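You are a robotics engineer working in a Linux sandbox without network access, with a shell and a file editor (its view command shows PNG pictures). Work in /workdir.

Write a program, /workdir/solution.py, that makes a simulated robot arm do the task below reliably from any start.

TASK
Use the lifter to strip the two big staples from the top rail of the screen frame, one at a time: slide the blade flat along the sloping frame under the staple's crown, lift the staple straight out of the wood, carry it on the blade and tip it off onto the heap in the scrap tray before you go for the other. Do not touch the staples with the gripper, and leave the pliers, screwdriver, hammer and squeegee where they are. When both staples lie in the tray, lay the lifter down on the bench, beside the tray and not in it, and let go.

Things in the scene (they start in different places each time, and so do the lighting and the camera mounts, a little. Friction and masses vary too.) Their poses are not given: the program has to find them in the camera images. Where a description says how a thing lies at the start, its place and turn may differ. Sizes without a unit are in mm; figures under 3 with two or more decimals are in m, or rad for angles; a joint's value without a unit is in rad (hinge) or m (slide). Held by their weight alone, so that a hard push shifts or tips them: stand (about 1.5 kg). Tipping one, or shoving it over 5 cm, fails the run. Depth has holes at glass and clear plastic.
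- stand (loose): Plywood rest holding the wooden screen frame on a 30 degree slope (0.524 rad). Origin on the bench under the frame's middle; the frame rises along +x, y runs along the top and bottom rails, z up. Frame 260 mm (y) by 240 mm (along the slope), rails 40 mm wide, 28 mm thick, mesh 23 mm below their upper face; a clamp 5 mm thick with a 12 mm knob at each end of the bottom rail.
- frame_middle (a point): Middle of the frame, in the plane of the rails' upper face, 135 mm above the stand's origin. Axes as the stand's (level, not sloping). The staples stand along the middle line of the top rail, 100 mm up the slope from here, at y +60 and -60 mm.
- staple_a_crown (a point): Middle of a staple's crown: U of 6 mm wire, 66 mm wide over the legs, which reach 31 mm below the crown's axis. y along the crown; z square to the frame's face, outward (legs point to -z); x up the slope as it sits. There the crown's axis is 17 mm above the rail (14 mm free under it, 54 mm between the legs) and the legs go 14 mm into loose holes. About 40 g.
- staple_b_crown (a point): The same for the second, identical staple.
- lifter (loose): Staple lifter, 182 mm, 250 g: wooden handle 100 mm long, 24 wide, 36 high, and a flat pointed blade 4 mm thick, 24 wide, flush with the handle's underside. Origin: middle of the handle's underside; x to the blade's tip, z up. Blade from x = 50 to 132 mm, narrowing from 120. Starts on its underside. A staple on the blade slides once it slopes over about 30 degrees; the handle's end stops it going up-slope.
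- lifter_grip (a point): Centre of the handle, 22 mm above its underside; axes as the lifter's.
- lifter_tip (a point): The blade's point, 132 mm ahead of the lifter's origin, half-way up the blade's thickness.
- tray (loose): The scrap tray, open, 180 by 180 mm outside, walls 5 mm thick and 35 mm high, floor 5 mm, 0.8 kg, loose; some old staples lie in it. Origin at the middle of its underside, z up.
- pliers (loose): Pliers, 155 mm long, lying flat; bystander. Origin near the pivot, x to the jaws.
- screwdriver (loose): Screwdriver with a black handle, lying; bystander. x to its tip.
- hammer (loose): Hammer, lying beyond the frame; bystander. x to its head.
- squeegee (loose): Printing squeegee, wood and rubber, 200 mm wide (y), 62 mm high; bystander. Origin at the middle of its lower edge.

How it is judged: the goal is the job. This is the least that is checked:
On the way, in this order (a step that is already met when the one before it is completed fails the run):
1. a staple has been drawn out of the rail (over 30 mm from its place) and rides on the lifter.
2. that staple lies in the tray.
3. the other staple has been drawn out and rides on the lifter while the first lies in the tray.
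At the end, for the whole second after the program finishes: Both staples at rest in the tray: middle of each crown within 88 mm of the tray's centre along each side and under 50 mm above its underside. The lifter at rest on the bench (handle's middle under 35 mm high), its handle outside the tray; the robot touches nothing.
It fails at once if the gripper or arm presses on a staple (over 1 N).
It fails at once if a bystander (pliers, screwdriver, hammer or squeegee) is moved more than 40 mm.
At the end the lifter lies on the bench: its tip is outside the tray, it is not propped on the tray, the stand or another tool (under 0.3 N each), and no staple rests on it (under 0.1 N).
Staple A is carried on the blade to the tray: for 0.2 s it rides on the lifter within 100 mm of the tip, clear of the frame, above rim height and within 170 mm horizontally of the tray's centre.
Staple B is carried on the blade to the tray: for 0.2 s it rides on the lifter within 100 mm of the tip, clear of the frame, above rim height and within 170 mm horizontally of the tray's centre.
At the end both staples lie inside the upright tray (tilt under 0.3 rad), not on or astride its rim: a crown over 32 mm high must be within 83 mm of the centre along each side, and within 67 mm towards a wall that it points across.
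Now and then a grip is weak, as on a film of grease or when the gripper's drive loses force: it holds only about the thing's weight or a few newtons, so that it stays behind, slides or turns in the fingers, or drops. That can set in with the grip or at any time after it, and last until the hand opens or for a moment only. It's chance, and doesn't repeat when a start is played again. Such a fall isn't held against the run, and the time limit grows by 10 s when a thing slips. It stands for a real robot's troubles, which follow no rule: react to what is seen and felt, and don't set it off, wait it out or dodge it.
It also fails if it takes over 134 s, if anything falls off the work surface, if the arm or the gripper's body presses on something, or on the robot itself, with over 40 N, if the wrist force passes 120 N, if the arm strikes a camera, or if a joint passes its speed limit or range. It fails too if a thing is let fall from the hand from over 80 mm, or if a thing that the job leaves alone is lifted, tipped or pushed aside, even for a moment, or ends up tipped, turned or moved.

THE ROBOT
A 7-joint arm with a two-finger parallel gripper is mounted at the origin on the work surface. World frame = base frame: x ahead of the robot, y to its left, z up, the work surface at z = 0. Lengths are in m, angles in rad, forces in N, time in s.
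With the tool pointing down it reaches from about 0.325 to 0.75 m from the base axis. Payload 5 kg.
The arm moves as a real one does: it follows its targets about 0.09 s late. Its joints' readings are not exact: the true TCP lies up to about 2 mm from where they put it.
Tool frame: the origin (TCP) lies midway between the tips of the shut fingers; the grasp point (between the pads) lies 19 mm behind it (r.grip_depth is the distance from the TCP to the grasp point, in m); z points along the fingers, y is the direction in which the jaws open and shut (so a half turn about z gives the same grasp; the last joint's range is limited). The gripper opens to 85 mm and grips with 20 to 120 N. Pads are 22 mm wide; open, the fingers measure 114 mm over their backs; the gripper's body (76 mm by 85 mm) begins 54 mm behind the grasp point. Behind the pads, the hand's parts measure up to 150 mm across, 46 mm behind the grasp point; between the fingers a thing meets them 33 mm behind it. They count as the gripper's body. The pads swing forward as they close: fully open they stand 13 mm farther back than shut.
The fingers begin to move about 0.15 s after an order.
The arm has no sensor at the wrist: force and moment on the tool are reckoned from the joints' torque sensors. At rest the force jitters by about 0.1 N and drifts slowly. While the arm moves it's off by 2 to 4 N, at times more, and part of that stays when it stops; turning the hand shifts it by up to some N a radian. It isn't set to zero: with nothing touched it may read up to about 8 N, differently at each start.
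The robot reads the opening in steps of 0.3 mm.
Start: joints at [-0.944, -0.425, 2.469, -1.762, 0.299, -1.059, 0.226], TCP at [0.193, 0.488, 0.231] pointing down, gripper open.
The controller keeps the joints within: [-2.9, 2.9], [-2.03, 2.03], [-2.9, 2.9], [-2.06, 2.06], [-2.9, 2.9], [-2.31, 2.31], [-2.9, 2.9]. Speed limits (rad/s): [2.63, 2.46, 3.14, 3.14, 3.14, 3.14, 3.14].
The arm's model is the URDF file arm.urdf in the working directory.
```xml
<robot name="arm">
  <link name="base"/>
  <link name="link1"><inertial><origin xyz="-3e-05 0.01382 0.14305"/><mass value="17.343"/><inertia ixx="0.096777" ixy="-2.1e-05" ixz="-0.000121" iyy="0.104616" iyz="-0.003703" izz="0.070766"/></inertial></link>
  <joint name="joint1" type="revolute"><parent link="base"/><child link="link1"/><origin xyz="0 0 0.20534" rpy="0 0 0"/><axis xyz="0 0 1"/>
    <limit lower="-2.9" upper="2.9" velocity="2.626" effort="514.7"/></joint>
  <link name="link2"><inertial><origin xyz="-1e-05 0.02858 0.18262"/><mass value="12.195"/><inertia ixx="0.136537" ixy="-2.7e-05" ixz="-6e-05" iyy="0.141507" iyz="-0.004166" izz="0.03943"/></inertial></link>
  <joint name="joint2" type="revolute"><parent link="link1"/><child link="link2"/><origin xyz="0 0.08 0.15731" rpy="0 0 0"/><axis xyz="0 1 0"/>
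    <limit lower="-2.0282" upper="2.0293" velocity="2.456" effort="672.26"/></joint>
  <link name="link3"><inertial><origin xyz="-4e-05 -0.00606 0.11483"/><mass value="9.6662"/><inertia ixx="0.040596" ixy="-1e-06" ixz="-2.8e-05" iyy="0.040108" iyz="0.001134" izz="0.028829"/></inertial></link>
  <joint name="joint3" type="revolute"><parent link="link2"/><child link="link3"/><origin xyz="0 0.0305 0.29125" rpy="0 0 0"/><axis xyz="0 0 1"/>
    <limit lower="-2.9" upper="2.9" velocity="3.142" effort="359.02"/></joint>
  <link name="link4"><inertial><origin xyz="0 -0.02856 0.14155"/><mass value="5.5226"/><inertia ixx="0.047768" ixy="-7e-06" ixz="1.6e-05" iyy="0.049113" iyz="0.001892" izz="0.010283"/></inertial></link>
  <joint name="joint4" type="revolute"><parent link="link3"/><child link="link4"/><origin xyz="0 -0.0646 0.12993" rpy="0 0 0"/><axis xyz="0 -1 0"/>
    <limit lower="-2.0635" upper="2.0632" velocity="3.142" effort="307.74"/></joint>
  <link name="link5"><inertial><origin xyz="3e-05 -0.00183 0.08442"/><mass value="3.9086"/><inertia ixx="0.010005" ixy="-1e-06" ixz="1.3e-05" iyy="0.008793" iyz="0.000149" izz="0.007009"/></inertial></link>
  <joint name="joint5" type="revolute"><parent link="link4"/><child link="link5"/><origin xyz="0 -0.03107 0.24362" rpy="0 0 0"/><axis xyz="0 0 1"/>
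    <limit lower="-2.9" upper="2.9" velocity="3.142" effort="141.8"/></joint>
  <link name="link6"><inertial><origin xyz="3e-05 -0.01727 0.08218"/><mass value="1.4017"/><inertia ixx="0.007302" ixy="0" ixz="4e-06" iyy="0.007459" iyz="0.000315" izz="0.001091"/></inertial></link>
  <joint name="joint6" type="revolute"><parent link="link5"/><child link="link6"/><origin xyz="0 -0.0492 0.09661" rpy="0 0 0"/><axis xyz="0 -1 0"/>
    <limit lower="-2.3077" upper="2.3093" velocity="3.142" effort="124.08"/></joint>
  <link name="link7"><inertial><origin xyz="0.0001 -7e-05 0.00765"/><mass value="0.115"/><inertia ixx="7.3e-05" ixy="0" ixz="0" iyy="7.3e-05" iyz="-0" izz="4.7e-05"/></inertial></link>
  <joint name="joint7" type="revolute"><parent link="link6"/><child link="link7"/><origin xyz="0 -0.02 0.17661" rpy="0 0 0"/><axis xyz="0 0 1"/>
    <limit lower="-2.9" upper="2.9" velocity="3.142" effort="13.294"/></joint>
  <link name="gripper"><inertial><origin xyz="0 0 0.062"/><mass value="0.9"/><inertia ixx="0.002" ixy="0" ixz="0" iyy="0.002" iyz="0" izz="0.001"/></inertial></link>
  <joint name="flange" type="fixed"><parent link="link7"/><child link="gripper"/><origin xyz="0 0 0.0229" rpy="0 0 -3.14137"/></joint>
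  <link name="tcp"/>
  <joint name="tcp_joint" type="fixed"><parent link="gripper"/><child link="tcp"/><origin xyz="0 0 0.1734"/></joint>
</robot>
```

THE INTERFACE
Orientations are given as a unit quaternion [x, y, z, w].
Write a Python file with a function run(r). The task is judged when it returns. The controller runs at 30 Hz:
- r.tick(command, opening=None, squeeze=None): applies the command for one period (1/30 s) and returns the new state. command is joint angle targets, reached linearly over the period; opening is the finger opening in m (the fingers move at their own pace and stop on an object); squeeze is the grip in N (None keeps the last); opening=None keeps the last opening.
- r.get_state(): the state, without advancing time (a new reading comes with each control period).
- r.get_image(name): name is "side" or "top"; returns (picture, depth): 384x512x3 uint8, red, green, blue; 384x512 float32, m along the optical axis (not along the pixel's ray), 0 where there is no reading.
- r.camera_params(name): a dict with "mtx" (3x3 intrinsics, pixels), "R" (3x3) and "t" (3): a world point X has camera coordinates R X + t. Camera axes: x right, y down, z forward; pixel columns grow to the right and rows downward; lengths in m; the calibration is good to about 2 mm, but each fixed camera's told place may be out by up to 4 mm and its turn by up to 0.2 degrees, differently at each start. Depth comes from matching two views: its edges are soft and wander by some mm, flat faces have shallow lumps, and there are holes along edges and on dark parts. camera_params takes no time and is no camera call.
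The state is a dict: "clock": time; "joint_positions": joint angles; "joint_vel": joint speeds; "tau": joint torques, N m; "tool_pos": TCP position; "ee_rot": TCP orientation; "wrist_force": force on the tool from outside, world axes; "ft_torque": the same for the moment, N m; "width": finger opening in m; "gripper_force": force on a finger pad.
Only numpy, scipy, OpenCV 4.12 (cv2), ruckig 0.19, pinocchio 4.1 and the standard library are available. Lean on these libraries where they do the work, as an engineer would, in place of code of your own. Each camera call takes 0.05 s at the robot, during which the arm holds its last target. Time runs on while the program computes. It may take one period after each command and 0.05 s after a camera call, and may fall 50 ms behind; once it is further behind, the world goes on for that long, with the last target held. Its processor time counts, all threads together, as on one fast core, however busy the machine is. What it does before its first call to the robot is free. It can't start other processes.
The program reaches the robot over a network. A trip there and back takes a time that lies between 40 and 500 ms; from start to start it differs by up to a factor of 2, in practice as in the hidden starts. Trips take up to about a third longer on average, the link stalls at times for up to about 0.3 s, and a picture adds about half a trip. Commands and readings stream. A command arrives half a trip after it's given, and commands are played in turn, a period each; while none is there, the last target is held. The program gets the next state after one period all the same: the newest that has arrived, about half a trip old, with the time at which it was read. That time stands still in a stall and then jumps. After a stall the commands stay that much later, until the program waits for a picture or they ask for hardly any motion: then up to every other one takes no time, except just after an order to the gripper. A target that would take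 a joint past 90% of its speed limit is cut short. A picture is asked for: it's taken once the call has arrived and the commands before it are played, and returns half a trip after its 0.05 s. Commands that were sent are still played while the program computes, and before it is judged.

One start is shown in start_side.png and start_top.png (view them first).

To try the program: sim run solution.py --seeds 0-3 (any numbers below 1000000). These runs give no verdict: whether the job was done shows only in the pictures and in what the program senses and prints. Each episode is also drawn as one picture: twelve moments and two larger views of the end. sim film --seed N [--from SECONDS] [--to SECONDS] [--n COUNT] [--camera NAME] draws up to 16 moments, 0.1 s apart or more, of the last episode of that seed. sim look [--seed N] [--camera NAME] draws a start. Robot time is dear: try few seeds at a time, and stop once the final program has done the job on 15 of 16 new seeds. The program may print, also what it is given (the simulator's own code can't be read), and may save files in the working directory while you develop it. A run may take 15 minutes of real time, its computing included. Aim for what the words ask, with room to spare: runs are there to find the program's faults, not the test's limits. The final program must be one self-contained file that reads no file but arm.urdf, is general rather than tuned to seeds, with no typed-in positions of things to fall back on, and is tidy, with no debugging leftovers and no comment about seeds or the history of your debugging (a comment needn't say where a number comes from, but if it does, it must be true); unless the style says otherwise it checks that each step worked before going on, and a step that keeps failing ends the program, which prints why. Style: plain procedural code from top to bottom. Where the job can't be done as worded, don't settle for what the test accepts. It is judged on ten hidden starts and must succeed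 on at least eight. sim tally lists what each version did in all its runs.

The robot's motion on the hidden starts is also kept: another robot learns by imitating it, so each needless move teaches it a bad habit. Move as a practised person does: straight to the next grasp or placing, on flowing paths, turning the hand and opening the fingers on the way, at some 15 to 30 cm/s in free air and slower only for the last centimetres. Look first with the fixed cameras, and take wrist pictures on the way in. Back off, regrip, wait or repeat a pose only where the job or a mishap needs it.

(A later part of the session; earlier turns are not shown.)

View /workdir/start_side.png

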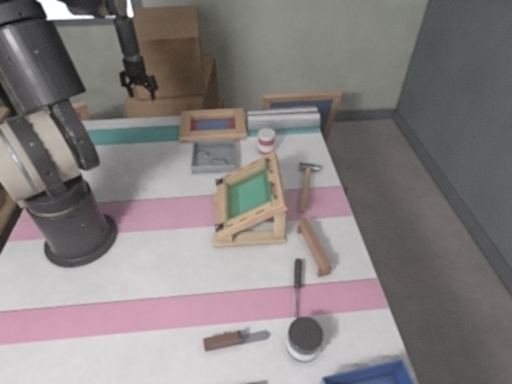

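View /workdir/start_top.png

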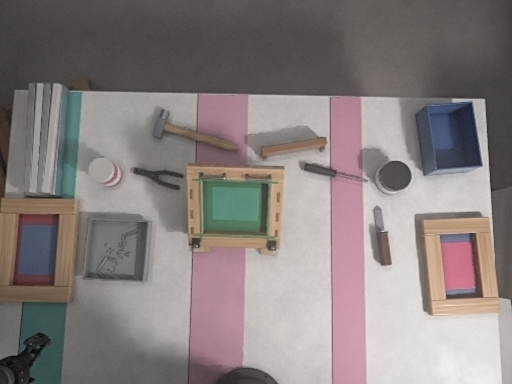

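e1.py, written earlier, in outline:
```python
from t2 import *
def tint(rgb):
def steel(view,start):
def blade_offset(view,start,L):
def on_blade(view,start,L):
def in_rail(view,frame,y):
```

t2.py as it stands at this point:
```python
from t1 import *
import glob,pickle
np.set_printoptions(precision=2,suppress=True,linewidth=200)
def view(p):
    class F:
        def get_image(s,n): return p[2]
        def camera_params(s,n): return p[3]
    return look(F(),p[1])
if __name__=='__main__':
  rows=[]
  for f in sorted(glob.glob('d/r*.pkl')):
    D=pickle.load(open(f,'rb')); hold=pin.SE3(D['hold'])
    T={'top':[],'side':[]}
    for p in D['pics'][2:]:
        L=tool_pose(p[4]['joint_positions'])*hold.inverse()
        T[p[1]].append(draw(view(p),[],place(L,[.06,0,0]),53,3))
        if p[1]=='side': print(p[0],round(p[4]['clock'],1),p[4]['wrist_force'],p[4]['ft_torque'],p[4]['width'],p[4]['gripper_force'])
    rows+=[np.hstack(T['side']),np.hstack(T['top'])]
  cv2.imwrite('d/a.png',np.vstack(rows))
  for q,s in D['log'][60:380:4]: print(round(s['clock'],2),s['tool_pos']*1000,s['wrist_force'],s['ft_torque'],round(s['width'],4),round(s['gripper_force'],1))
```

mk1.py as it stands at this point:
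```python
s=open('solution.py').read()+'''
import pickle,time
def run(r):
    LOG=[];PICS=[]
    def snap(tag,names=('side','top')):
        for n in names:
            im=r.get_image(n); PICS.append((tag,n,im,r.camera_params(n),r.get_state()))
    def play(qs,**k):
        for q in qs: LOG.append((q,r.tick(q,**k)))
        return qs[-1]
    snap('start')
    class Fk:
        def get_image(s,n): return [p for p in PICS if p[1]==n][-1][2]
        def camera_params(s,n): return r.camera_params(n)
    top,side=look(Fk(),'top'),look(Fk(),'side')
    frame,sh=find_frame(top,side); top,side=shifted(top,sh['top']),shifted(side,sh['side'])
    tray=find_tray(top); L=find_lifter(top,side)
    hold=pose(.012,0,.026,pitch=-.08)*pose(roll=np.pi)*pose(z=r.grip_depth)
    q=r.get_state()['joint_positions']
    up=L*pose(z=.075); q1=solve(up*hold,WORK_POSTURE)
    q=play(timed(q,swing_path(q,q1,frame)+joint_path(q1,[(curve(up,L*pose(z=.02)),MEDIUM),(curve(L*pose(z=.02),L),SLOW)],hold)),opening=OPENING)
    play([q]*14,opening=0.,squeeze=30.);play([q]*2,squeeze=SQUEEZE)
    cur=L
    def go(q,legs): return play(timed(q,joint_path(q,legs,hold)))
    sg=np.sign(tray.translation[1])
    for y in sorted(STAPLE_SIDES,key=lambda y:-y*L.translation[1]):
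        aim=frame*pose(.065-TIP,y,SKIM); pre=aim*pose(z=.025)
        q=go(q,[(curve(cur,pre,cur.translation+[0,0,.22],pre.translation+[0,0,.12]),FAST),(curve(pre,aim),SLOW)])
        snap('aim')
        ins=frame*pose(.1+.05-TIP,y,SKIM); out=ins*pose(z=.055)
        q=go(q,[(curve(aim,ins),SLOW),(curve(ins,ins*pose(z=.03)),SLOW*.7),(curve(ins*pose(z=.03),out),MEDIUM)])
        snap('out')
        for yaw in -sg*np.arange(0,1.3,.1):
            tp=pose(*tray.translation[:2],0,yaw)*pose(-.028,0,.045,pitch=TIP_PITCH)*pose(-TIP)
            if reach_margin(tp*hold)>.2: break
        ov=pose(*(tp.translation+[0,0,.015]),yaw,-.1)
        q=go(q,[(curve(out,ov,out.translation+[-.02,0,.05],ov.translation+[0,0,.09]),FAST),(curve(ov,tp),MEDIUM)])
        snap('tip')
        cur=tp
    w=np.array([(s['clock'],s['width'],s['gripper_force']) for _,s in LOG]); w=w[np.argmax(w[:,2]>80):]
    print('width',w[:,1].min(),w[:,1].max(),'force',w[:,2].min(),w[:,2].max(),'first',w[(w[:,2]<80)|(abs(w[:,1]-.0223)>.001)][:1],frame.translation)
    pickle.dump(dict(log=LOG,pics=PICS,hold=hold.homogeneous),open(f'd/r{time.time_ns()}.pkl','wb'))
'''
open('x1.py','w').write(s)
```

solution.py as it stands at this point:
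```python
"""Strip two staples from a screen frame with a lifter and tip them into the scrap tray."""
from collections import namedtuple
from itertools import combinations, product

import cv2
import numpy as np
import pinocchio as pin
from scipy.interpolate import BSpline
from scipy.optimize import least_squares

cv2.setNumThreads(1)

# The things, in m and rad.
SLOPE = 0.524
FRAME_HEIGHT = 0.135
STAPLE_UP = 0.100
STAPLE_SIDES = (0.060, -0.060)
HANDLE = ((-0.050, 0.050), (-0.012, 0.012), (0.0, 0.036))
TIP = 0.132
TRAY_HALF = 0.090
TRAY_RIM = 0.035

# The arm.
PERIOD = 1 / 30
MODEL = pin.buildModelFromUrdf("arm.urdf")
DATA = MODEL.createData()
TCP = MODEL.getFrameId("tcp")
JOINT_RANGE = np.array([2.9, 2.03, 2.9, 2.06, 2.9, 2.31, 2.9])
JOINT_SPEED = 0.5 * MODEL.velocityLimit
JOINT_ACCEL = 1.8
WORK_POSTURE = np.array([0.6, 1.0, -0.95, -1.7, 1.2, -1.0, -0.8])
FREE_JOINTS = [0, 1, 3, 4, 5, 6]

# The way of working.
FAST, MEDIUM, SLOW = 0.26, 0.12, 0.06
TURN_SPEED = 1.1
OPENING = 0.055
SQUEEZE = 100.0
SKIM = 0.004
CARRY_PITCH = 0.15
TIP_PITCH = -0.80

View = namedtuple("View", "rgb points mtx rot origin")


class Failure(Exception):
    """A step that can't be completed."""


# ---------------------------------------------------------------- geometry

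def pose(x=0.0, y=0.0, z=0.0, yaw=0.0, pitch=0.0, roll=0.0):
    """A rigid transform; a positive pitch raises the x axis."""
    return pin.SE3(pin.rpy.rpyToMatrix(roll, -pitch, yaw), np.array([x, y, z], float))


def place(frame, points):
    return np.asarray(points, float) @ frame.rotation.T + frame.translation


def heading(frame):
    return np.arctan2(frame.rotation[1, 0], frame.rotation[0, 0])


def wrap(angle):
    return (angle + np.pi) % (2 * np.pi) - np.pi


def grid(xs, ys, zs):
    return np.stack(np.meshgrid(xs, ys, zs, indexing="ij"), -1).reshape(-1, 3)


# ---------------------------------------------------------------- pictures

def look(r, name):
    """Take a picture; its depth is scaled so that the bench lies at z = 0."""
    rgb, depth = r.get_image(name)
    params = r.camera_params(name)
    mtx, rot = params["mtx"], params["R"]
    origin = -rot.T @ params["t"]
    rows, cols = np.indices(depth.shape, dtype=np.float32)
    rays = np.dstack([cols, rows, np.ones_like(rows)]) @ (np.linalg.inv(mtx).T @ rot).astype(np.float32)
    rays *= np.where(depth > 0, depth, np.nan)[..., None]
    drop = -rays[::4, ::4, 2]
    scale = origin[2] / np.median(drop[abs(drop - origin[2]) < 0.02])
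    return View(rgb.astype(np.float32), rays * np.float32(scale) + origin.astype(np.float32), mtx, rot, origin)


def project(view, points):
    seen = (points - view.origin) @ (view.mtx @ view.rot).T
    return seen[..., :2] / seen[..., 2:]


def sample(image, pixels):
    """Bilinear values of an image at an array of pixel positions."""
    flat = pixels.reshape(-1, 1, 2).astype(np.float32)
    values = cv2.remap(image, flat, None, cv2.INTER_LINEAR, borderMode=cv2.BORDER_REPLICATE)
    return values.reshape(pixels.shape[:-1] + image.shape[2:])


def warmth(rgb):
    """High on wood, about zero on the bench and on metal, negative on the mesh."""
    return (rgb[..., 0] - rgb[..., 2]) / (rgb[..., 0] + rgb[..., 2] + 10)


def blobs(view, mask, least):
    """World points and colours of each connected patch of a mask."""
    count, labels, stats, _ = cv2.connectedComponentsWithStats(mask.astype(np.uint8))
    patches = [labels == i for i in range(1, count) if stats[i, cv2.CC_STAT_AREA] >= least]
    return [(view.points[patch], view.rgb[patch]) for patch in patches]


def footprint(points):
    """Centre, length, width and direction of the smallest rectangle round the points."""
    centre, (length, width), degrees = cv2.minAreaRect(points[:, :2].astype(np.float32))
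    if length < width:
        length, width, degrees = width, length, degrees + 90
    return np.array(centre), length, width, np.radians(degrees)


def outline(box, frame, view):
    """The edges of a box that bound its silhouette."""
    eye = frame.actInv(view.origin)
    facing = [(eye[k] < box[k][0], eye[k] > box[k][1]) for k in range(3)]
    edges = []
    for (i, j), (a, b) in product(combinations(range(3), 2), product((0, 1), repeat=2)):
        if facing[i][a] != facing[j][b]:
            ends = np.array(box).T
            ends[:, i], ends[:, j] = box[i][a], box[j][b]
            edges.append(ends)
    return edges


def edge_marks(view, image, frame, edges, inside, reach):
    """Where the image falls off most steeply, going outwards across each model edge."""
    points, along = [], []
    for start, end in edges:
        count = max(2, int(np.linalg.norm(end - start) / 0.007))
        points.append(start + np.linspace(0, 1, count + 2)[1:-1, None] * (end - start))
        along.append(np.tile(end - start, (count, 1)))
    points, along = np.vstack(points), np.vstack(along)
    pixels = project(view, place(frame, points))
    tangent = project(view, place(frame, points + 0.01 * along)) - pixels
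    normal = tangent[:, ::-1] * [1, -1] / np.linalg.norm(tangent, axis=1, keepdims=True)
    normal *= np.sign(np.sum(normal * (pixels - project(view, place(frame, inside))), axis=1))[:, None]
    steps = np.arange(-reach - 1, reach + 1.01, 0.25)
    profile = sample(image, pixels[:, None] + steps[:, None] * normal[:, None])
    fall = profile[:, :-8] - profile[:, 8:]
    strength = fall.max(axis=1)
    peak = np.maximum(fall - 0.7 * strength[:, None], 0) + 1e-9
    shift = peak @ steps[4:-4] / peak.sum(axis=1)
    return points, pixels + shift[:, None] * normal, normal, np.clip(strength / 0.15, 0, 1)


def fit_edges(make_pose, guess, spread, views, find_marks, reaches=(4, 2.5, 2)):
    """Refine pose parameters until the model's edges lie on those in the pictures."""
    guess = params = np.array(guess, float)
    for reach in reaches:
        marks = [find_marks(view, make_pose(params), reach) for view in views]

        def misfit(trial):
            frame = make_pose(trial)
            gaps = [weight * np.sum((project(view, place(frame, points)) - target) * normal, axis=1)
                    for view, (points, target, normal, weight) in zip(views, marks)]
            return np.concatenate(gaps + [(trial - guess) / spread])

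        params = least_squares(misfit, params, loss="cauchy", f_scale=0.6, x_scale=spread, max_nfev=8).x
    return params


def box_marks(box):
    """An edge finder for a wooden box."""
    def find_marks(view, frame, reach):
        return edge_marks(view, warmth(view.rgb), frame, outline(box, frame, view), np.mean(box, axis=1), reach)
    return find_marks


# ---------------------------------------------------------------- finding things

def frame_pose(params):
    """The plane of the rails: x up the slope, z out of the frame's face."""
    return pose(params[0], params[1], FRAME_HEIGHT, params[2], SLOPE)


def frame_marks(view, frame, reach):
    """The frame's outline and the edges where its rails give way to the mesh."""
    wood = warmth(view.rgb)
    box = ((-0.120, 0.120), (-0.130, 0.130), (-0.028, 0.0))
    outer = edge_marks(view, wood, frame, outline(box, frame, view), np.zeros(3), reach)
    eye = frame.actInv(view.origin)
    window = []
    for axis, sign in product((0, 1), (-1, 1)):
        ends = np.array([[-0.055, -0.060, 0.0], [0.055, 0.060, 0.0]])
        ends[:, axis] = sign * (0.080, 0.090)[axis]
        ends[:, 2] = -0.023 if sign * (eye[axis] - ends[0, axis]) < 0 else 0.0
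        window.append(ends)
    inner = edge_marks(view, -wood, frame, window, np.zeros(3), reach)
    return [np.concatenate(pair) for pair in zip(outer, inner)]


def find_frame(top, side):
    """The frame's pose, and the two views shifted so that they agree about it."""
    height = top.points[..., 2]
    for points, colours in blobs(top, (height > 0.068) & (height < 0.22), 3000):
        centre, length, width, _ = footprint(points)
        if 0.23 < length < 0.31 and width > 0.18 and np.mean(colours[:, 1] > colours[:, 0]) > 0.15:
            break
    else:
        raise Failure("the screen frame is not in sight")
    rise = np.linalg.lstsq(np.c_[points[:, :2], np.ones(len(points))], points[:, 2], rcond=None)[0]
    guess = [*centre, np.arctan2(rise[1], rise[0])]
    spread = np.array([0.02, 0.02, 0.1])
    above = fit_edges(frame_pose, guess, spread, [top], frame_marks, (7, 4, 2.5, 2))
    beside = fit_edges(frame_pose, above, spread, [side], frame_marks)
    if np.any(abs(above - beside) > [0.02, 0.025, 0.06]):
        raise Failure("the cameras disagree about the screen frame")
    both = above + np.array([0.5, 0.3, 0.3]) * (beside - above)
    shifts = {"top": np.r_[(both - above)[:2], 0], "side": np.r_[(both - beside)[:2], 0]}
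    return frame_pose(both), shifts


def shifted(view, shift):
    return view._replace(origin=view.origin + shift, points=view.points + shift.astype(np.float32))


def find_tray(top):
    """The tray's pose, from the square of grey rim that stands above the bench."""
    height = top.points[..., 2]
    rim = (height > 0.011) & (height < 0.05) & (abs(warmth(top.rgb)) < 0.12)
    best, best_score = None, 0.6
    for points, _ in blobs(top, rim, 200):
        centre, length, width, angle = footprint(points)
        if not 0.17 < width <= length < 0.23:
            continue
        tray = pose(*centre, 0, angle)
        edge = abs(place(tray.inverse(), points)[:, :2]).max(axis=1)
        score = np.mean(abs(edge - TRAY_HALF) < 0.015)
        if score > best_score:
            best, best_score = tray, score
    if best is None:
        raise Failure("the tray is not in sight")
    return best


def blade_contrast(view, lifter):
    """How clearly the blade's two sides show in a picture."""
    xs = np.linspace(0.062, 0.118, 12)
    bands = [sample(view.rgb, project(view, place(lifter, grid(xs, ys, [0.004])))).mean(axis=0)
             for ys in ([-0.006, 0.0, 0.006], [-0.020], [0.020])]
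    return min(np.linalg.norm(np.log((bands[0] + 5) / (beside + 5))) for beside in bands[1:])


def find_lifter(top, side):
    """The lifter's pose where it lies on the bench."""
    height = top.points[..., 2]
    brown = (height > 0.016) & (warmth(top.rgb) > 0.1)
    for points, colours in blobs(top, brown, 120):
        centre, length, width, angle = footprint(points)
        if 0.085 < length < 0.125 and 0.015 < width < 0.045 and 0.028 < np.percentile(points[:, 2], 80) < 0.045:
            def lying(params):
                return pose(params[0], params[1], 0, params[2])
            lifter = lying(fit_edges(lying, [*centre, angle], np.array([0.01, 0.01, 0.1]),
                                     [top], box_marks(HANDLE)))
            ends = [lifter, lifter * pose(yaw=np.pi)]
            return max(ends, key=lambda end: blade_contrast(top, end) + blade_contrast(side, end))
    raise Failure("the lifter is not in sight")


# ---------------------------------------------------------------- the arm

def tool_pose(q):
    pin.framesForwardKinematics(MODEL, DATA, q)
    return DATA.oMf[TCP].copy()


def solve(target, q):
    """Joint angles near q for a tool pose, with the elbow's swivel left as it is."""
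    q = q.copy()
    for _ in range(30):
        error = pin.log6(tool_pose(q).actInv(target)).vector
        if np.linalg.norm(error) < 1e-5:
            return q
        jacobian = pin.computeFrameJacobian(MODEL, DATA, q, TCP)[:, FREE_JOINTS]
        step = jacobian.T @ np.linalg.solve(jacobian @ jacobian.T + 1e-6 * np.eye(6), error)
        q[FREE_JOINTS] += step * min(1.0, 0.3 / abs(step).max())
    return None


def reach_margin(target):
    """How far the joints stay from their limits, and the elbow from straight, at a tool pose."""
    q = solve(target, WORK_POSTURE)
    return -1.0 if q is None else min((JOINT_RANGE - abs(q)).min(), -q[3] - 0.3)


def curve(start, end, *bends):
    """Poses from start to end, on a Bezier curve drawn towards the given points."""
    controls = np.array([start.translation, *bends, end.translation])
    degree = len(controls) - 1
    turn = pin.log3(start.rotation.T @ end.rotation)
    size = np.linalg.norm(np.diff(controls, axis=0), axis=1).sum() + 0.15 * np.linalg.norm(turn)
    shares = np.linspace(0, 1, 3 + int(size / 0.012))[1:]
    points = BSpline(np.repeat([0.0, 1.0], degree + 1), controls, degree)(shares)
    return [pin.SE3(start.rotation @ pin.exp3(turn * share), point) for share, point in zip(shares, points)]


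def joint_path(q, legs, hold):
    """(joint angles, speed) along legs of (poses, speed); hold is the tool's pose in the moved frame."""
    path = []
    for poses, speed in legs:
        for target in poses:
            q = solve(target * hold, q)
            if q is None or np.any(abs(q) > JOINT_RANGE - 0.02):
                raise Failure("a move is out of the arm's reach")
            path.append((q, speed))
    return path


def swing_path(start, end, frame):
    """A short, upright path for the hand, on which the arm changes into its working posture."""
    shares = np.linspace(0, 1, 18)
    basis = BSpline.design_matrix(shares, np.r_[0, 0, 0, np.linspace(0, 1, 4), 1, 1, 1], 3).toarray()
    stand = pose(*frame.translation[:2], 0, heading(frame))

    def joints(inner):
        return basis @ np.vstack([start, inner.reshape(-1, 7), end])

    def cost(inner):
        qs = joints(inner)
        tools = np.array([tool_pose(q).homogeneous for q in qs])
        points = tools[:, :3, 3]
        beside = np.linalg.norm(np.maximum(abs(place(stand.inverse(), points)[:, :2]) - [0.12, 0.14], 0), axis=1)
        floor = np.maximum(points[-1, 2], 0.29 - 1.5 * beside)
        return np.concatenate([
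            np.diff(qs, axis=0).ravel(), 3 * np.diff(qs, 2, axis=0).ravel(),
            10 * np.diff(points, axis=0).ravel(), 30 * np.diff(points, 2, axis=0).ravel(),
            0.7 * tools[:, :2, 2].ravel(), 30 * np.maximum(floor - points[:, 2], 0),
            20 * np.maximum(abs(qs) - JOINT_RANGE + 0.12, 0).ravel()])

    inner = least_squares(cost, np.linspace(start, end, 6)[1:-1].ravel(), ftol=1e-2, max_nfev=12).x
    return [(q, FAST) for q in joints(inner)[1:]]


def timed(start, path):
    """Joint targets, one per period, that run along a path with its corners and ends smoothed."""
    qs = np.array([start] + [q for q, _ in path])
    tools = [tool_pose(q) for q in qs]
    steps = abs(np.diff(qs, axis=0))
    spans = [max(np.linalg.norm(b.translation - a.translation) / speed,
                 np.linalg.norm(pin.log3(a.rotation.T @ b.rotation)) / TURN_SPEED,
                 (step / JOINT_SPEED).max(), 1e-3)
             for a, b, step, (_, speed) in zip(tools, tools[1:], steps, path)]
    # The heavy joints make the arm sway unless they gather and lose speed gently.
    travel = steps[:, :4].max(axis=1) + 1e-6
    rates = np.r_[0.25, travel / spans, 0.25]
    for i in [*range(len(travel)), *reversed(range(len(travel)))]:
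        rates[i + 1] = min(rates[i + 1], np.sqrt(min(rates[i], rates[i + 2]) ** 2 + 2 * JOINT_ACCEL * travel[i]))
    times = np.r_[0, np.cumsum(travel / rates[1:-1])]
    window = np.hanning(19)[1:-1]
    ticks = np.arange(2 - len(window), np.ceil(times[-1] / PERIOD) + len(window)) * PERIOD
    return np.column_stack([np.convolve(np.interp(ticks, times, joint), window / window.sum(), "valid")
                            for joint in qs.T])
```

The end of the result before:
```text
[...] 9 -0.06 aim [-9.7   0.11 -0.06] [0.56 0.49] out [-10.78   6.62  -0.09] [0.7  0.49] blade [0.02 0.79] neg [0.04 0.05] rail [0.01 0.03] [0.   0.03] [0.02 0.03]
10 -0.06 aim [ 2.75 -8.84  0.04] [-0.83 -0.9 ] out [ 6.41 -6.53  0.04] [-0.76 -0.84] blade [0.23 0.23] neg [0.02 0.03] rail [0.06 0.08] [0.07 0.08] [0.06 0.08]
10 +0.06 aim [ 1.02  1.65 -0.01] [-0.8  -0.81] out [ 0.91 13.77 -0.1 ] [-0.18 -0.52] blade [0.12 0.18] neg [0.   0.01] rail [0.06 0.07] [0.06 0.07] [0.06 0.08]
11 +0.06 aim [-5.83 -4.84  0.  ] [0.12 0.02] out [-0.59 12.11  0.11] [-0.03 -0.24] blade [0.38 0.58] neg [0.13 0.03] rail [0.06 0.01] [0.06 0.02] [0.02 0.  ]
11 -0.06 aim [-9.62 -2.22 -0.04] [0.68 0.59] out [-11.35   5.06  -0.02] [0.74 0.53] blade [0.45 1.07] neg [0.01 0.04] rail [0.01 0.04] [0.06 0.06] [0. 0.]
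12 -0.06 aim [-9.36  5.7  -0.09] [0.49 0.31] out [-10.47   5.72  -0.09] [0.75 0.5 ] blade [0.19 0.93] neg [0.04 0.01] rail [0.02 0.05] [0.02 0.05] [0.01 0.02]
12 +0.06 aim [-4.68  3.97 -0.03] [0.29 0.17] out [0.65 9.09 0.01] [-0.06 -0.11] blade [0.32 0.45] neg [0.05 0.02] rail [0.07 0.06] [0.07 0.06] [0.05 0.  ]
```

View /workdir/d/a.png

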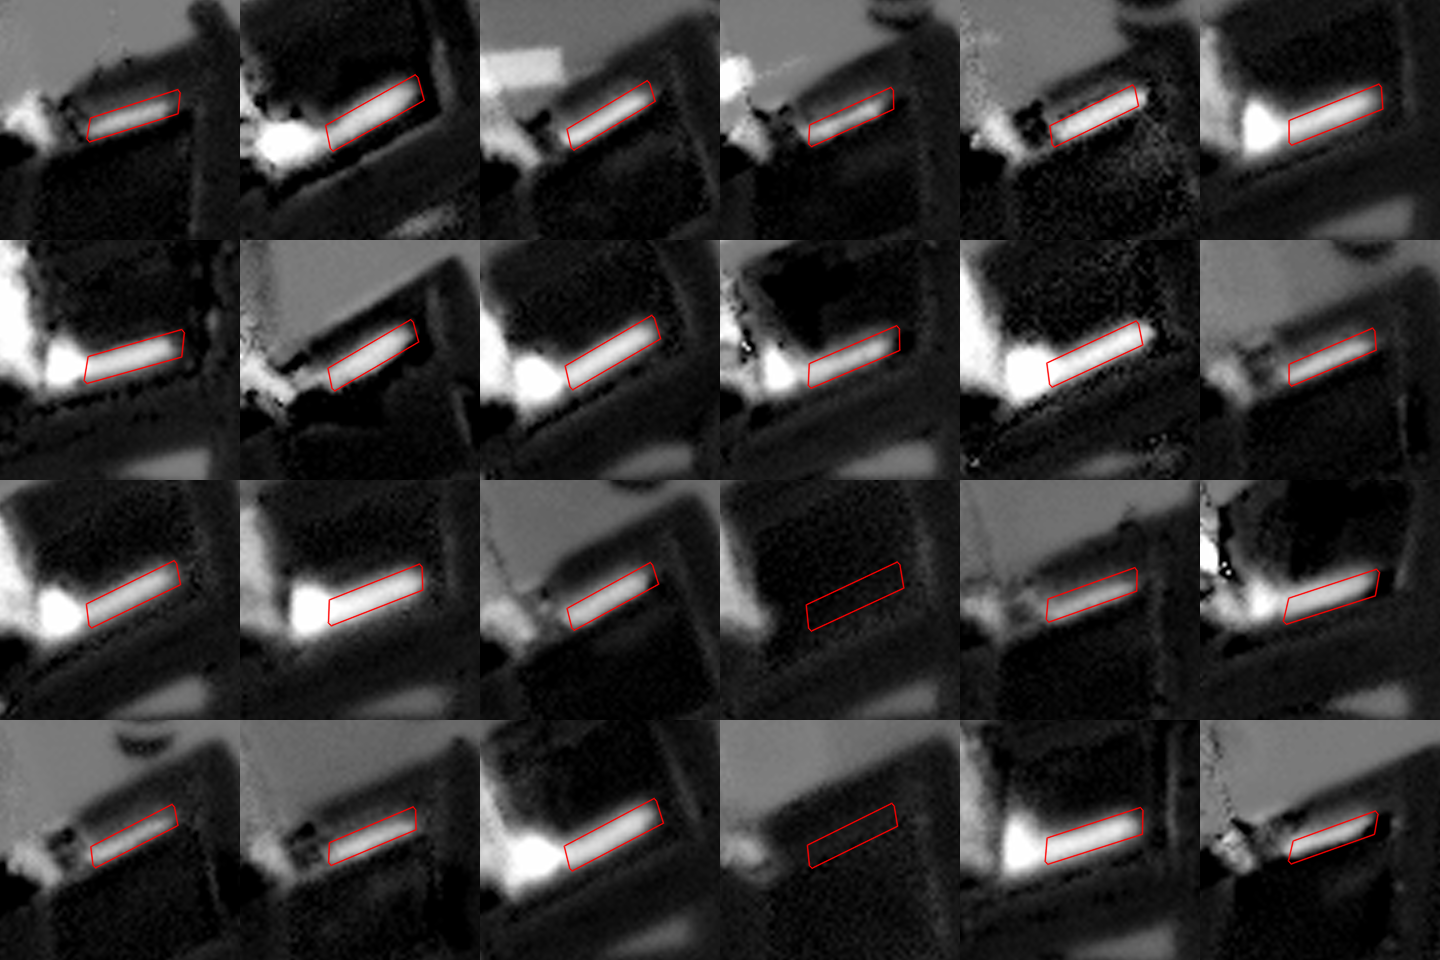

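```bash
cd /workdir; cat > e2.py <<'E'
from e1 import *
def steel(view,start):
    now,before=tint(view.rgb),tint(start.rgb)
    power=(before**2).sum(-1)
    return np.clip((power-(now*before).sum(-1))/(power+0.025**2),0,1)
def blade_line(view,start,L,axis):
    xs=np.arange(.062,.113,.003); off=np.arange(-.040,.0401,.001)
    pts=(grid(xs,off,[.003]) if axis==1 else grid(xs,[0],off+.003))
    m=sample(steel(view,start),project(view,place(L,pts))).reshape(len(xs),-1)
    prof=cv2.blur(m,(19,3)); band=prof[:,20:-20]-(prof[:,:-40]+prof[:,40:])/2
    st=band.max(1); pk=np.maximum(band-.6*st[:,None],0)+1e-9; c=pk@off[20:-20]/pk.sum(1)
    a,b=np.polyfit(xs-.087,c,1)
    return np.array([b*1000,a,np.median(st),np.std(c-np.polyval([a,b],xs-.087))*1000])
def on_blade(view,start,L):
    ev=steel(view,start)
    xs=np.arange(.034,.135,.003); ys=np.arange(-.042,.0421,.003)
    m=sample(ev,project(view,place(L,grid(xs,ys,[.007])))).reshape(len(xs),len(ys))
    ridge=m[3:-3]-np.maximum(m[:-6],m[6:])
    return np.array([ridge[:,(sg*ys>.017)&(sg*ys<.031)].mean(1).max() for sg in(1,-1)])
def new_wire(view,before,tray,L):
    change=cv2.GaussianBlur(np.log((view.rgb.sum(-1)+30)/(before.rgb.sum(-1)+30)),(0,0),.6)
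    k=np.ones((5,5),np.uint8)
    line=np.maximum(cv2.morphologyEx(change,cv2.MORPH_TOPHAT,k),cv2.morphologyEx(change,cv2.MORPH_BLACKHAT,k))
    hidden=((view.points[...,2]>.045)|(before.points[...,2]>.045)|np.isnan(view.points[...,2])&0).astype(np.uint8)
    if L is not None:
        cv2.fillConvexPoly(hidden,cv2.convexHull(project(view,place(L,grid([0,.132],[-.012,.012],[0,.004]))).astype(np.int32)),1)
    hidden=cv2.dilate(hidden,np.ones((7,7),np.uint8))
    line[hidden>0]=0
    g=np.arange(-.075,.0751,.003)
    m=sample(line,project(view,place(tray,grid(g,g,[.01])))).reshape(len(g),-1)
    return np.sort(m.ravel())[-40],np.median(m[m>0]) if m.any() else 0,m
if __name__=='__main__':
 T=[]
 for k,f in enumerate(sorted(glob.glob('d/r*.pkl'))):
    V,Ls,frame,tray=load(f); row=[]
    for i in (2,8):
        y=(frame.inverse()*Ls[i]).translation[1]
        w=new_wire(V[i+4],V[0 if i==2 else 6],tray,Ls[i+4])
        print(k,'%+.2f'%y,'side',blade_line(V[i],V[0],Ls[i],2),'top',blade_line(V[i+1],V[1],Ls[i],1),'blade',on_blade(V[i+3],V[1],Ls[i+3]),'neg',on_blade(V[i+1],V[1],Ls[i+1]),'tray',np.round(w[:2],3)*100,'%+.1f'%tray.translation[1])
        row.append(cv2.resize(np.repeat(np.clip(w[2]*1200,0,255).astype(np.uint8)[...,None],3,-1),(144,144)))
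        row.append(draw(V[i+4],[],tray.translation,36,2))
    T.append(np.vstack(row))
 cv2.imwrite('d/a.png',np.hstack(T))
E
python3 e2.py
```

View /workdir/d/a.png

```text
0 +0.06 side [-2.07 -0.01  0.42  0.22] top [ 2.77 -0.    0.76  0.09] blade [0.13 0.38] neg [0.02 0.02] tray [21.8  1.5] -0.4
0 -0.06 side [-1.39  0.02  0.54  0.28] top [ 1.07 -0.01  0.8   0.09] blade [0.2  0.39] neg [0.02 0.04] tray [17.2  1. ] -0.4
1 -0.06 side [0.56 0.05 0.56 0.57] top [ 3.17 -0.01  0.75  0.07] blade [0.02 0.11] neg [0.01 0.  ] tray [11.3  2.6] +0.3
1 +0.06 side [-0.72  0.04  0.58  0.64] top [ 4.25 -0.01  0.76  0.08] blade [0.11 0.17] neg [0.07 0.03] tray [17.7  3.5] +0.3
2 +0.06 side [-1.1  -0.    0.53  0.12] top [ 0.95 -0.01  0.73  0.09] blade [0.1  0.26] neg [0.02 0.01] tray [19.5  1.3] -0.3
2 -0.06 side [-0.9   0.02  0.56  0.28] top [-1.55 -0.01  0.77  0.1 ] blade [0.21 0.46] neg [0.01 0.01] tray [23.8  1.2] -0.3
3 +0.06 side [-1.56 -0.03  0.41  0.23] top [-1.63 -0.04  0.75  0.14] blade [0.12 0.17] neg [0.03 0.02] tray [16.7  1.3] -0.3
3 -0.06 side [-0.34 -0.08  0.45  0.34] top [-2.79 -0.01  0.78  0.13] blade [0.2  0.42] neg [0.01 0.03] tray [16.   1.4] -0.3
4 +0.06 side [-3.35  0.    0.58  0.22] top [0.74 0.   0.7  0.16] blade [0.27 0.46] neg [0.06 0.01] tray [21.4  2.4] -0.3
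4 -0.06 side [-1.88  0.    0.57  0.19] top [-1.17 -0.    0.63  0.19] blade [0.39 0.38] neg [0.02 0.02] tray [16.9  2.5] -0.3
5 -0.06 side [ 0.95 -0.02  0.49  0.21] top [-0.29  0.    0.8   0.11] blade [0.22 0.44] neg [0.   0.01] tray [16.2  1.6] +0.4
5 +0.06 side [-1.34  0.02  0.45  0.18] top [ 1.25 -0.    0.75  0.14] blade [0.06 0.32] neg [-0.    0.01] tray [21.9  1.5] +0.4
6 -0.06 side [-2.82  0.03  0.56  0.38] top [-3.94 -0.    0.77  0.14] blade [0.02 0.33] neg [0.01 0.03] tray [11.7  1.4] +0.4
6 +0.06 side [-6.85  0.03  0.45  0.15] top [-1.88 -0.01  0.73  0.05] blade [0.14 0.14] neg [0.02 0.01] tray [13.2  1.8] +0.4
7 -0.06 side [0.82 0.03 0.45 0.16] top [-1.05  0.    0.77  0.21] blade [0.18 0.56] neg [0.01 0.02] tray [9.8 1.9] +0.4
7 +0.06 side [-1.93  0.01  0.37  0.26] top [ 0.79 -0.01  0.72  0.16] blade [0.13 0.3 ] neg [0.02 0.01] tray [6.7 1.7] +0.4
8 -0.06 side [-2.01  0.01  0.46  0.19] top [-5.53  0.02  0.79  0.1 ] blade [0.19 0.33] neg [0.01 0.02] tray [17.3  2.1] +0.4
8 +0.06 side [-4.35  0.02  0.45  0.32] top [-3.83 -0.    0.75  0.05] blade [0.18 0.32] neg [0.03 0.01] tray [11.   1.7] +0.4
9 +0.06 side [-0.29  0.03  0.44  0.5 ] top [ 2.   -0.01  0.74  0.08] blade [0.16 0.23] neg [0.08 0.01] tray [13.3  1.2] -0.4
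9 -0.06 side [-0.8   0.02  0.47  0.48] top [0.51 0.   0.77 0.19] blade [0.02 0.4 ] neg [0.02 0.02] tray [13.2  1. ] -0.4
10 -0.06 side [-6.18  0.22  0.01 12.86] top [-16.99   0.04   0.01   1.08] blade [0.02 0.02] neg [0.01 0.02] tray [3.8 1.6] +0.3
10 +0.06 side [-10.84  -0.49   0.01  11.04] top [1.46 0.85 0.   9.45] blade [0.01 0.03] neg [0. 0.] tray [3.1 1.7] +0.3
11 +0.06 side [-5.54  0.03  0.38  0.33] top [ 0.93 -0.    0.73  0.03] blade [0.19 0.29] neg [0.04 0.01] tray [14.1  1.1] -0.4
11 -0.06 side [-2.7   0.    0.51  0.33] top [-0.2  -0.    0.77  0.14] blade [0.22 0.55] neg [0.   0.02] tray [9.4 1.1] -0.4
12 -0.06 side [ 5.46 -0.03  0.5   0.14] top [0.52 0.   0.73 0.08] blade [0.1  0.47] neg [ 0.02 -0.  ] tray [12.  2.] +0.4
12 +0.06 side [ 4.09 -0.07  0.47  0.36] top [ 1.28 -0.    0.71  0.05] blade [0.17 0.23] neg [0.03 0.01] tray [10.7  1.7] +0.4
```

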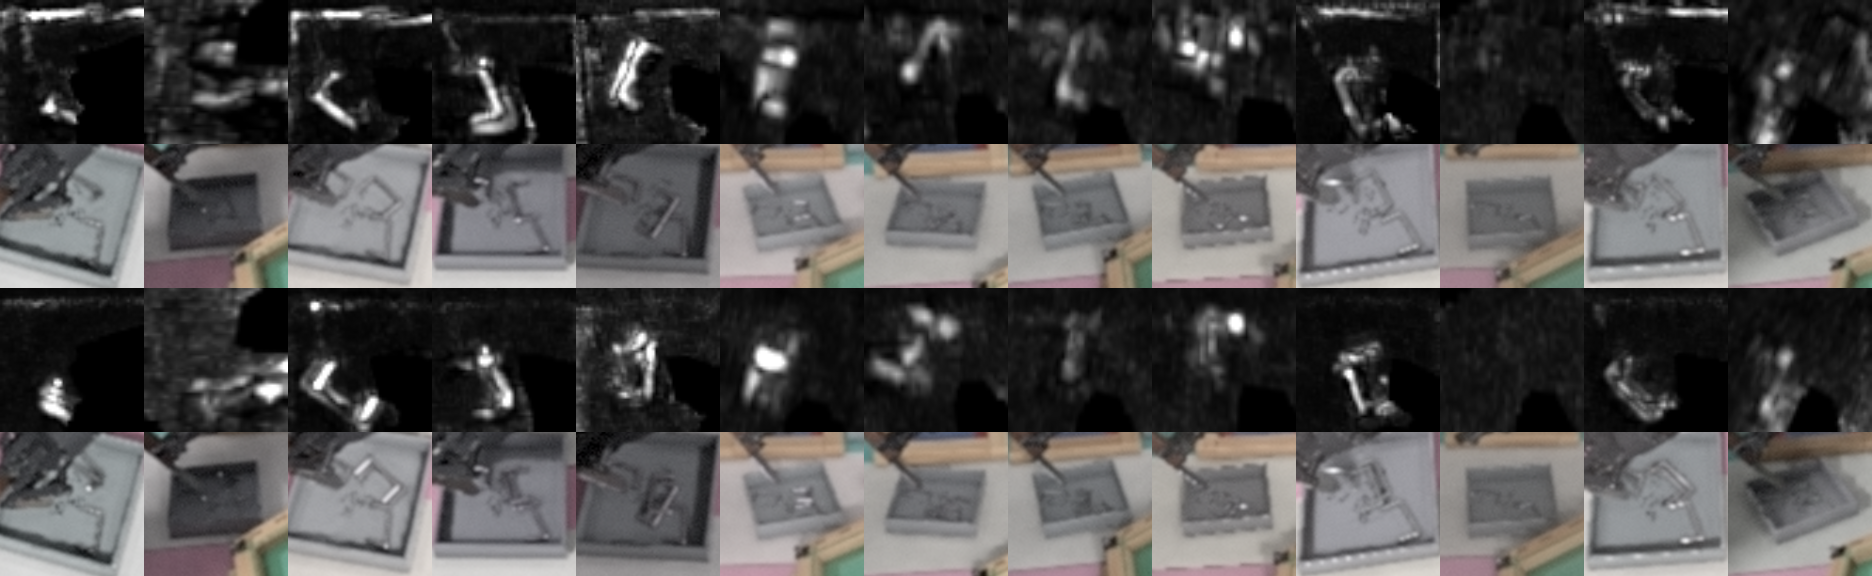

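```bash
cd /workdir; python3 - <<'E'
s=open('solution.py').read()
s=s.replace("0.085 < length < 0.125","0.07 < length < 0.125")
open('solution.py','w').write(s)
E
cat > t5.py <<'E'
from t2 import *
T=[]
for g in G:
    top,side=look(R(g),'top'),look(R(g),'side'); L=find_lifter(top,side)
    xs=np.arange(-.07,.15,.0005); ys=np.arange(-.03,.03,.0005)
    T.append(sample(top.rgb,project(top,place(L,grid(xs,ys,[.036])))).reshape(len(xs),-1,3)[::-1,::-1,::-1])
    xs=np.arange(-.07,.07,.001)
    w=sample(warmth(top.rgb),project(top,place(L,grid(xs,[-.004,0,.004],[.036])))).reshape(-1,3).mean(1); m=xs[w>.5*np.median(w[40:100])]
    h=sample(np.nan_to_num(top.points[...,2]),project(top,place(L,grid(xs,[-.004,0,.004],[.036])))).reshape(-1,3).mean(1); m2=xs[h>.018]
    print(m[0].round(3),m[-1].round(3),m2[0].round(3),m2[-1].round(3))
cv2.imwrite('d/a.png',np.hstack(T))
E
python3 t5.py
cat > mk2.py <<'E'
s=open('mk1.py').read()
i=s.index("        ins=frame"); j=s.index("    pickle.dump(")
s=s[:i]+'''        ins=frame*pose(.1+.05-TIP,y,SKIM)
        q=go(q,[(curve(aim,ins),SLOW)]); play([q]*15)
        fs=[]
        for k in range(1,12):
            qq=solve(ins*pose(z=-.001*k)*hold,q); play(list(np.linspace(q,qq,6))+[qq]*14); q=qq
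            fs.append(np.mean([s['wrist_force']@frame.rotation[:,2] for _,s in LOG[-3:]]))
            if fs[-1]-fs[0]>5: break
        print('probe',np.round(np.array(fs)-fs[0],1),frame.translation.round(4))
        u=np.random.default_rng().uniform(.15,.95)
        pre=aim*pose(z=.025); dp=curve(L,pre,L.translation+[0,0,.22],pre.translation+[0,0,.12]); dp=dp[int(u*len(dp))]
        q=go(q,[(curve(ins,aim),MEDIUM),(curve(aim,pre),MEDIUM),(curve(pre,dp,pre.translation+[0,0,.1],dp.translation+[0,0,.05]),FAST)])
        for o in np.linspace(.022,.0275,40): play([q],opening=o,squeeze=20.)
        print('drop',u,dp.translation,[(round(s['width']*1000,1),round(s['gripper_force'],1)) for _,s in LOG[-40::4]])
        play([q]*8,opening=.055)
        park=pose(.1,.5,.25,1.)
        q=go(q,[(curve(dp,park,dp.translation+[0,0,.2],[.4,.4,.3]),FAST)])
        snap('drop'); break
'''+s[j:].replace("d/r{","d/p{").replace('x1.py','x2.py')
exec(s)
E
python3 mk2.py; sim run x2.py --seeds 13-20 | grep -v drawn
```

View /workdir/d/a.png

```text
seed 13: ran (22.13 s, 0.07 s of it while the program computed)
  peaks (forces smoothed over 0.04 s; joint_speed as a share of its limit): {'wrist_N': 32.6, 'joint_speed': 0.5}
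  printed:
    probe [0.  9.3] [ 0.6262 -0.0141  0.135 ]
    drop 0.2687368229957246 [0.47433325 0.24736547 0.13889561] [(22.0, 101.5), (22.0, 101.5), (22.0, 101.5), (22.0, 101.5), (22.0, 101.5), (23.2, 53.6), (23.4, 28.9), (24.0, 2.1), (24.6, 0.0), (25.1, 0.0)]
seed 14: ran (27.12 s, 0.07 s of it while the program computed)
  peaks (forces smoothed over 0.04 s; joint_speed as a share of its limit): {'wrist_N': 29.32, 'joint_speed': 0.39}
  printed:
    probe [ 0.  -0.3 -0.5  0.  16.2] [ 0.5783 -0.0089  0.135 ]
    drop 0.7544445931324021 [ 0.50295184 -0.12121806  0.18727907] [(22.3, 98.3), (22.3, 98.3), (22.3, 98.2), (22.3, 98.2), (22.3, 98.2), (22.3, 98.2), (23.2, 56.6), (23.4, 29.2), (24.0, 5.4), (24.6, 0.0)]
seed 15: ran (26.89 s, 0.06 s of it while the program computed)
  peaks (forces smoothed over 0.04 s; joint_speed as a share of its limit): {'wrist_N': 31.15, 'joint_speed': 0.4}
  printed:
    probe [ 0.  -0.4 -0.3  9.3] [0.5731 0.0639 0.135 ]
    drop 0.4103044747055983 [ 0.47703858 -0.20753502  0.17739249] [(22.3, 97.8), (22.3, 97.8), (22.3, 97.8), (22.3, 97.9), (22.3, 97.9), (22.3, 97.9), (23.2, 49.8), (23.4, 29.8), (24.3, 0.3), (24.6, 0.0)]
seed 16: ran (28.32 s, 0.07 s of it while the program computed)
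  peaks (forces smoothed over 0.04 s; joint_speed as a share of its limit): {'wrist_N': 22.92, 'joint_speed': 0.5}
  printed:
    probe [ 0.   0.2  0.1 -0.   0.2 -0.5  0.2  0.5  0.  -0.  -0.7] [0.5814 0.0081 0.135 ]
    drop 0.6599334623843797 [0.49682704 0.1274338  0.19598936] [(0.0, 0.0), (0.0, 0.0), (0.0, 0.0), (0.0, 0.0), (9.5, 0.0), (22.3, 0.0), (23.2, 0.0), (23.7, 0.0), (24.3, 0.0), (24.8, 0.0)]
seed 17: stopped at 0.81 s: the program stopped with an error, or used up its computing time (0.81 s)
  peaks (forces smoothed over 0.04 s; joint_speed as a share of its limit): {'wrist_N': 0.03, 'joint_speed': 0.0}
  printed:
    Traceback (most recent call last):
      File "/workdir/x2.py", line 378, in run
        tray=find_tray(top); L=find_lifter(top,side)
                               ~~~~~~~~~~~^^^^^^^^^^
      File "/workdir/x2.py", line 266, in find_lifter
        raise Failure("the lifter is not in sight")
    program.Failure: the lifter is not in sight
seed 18: ran (28.08 s, 0.06 s of it while the program computed)
  peaks (forces smoothed over 0.04 s; joint_speed as a share of its limit): {'wrist_N': 24.67, 'joint_speed': 0.4}
  printed:
    probe [ 0.  -0.9 -0.5  4.9 16.2] [0.6055 0.0355 0.135 ]
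    drop 0.3349880689761831 [ 0.4909486  -0.24132082  0.16021325] [(22.3, 98.2), (22.3, 98.2), (22.3, 98.2), (22.3, 98.2), (22.3, 98.2), (22.3, 98.2), (23.2, 51.1), (23.7, 22.8), (24.0, 1.6), (24.6, 0.0)]
seed 19: ran (22.11 s, 0.06 s of it while the program computed)
  peaks (forces smoothed over 0.04 s; joint_speed as a share of its limit): {'wrist_N': 29.61, 'joint_speed': 0.5}
  printed:
    probe [ 0.  15.8] [ 0.5856 -0.0662  0.135 ]
    drop 0.2994706647833193 [0.46490373 0.26598329 0.14802089] [(22.3, 98.0), (22.3, 98.0), (22.3, 98.0), (22.3, 98.0), (22.6, 86.5), (23.2, 46.6), (23.7, 19.3), (24.3, 0.0), (24.8, 0.0), (25.4, 0.0)]
seed 20: ran (21.79 s, 0.06 s of it while the program computed)
  peaks (forces smoothed over 0.04 s; joint_speed as a share of its limit): {'wrist_N': 21.96, 'joint_speed': 0.56}
  printed:
    probe [0.  9.5] [ 0.585  -0.0555  0.135 ]
    drop 0.5558524105809355 [0.47896272 0.11756925 0.19571407] [(22.3, 98.0), (22.3, 98.0), (22.3, 98.0), (22.3, 98.0), (22.3, 98.0), (23.2, 46.8), (23.7, 17.2), (24.3, 0.0), (24.6, 0.0), (25.4, 0.0)]
8 run
Traceback (most recent call last):
  File "/workdir/t5.py", line 6, in <module>
    T.append(sample(top.rgb,project(top,place(L,grid(xs,ys,[.036])))).reshape(len(xs),-1,3)[::-1,::-1,::-1])
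             ~~~~~~^^^^^^^^^^^^^^^^^^^^^^^^^^^^^^^^^^^^^^^^^^^^^^^^^^
  File "/workdir/solution.py", line 97, in sample
    values = cv2.remap(image, flat, None, cv2.INTER_LINEAR, borderMode=cv2.BORDER_REPLICATE)
cv2.error: OpenCV(4.12.0) /io/opencv/modules/imgproc/src/imgwarp.cpp:1713: error: (-215:Assertion failed) dst.cols < SHRT_MAX && dst.rows < SHRT_MAX && src.cols < SHRT_MAX && src.rows < SHRT_MAX in function 'remap'
```

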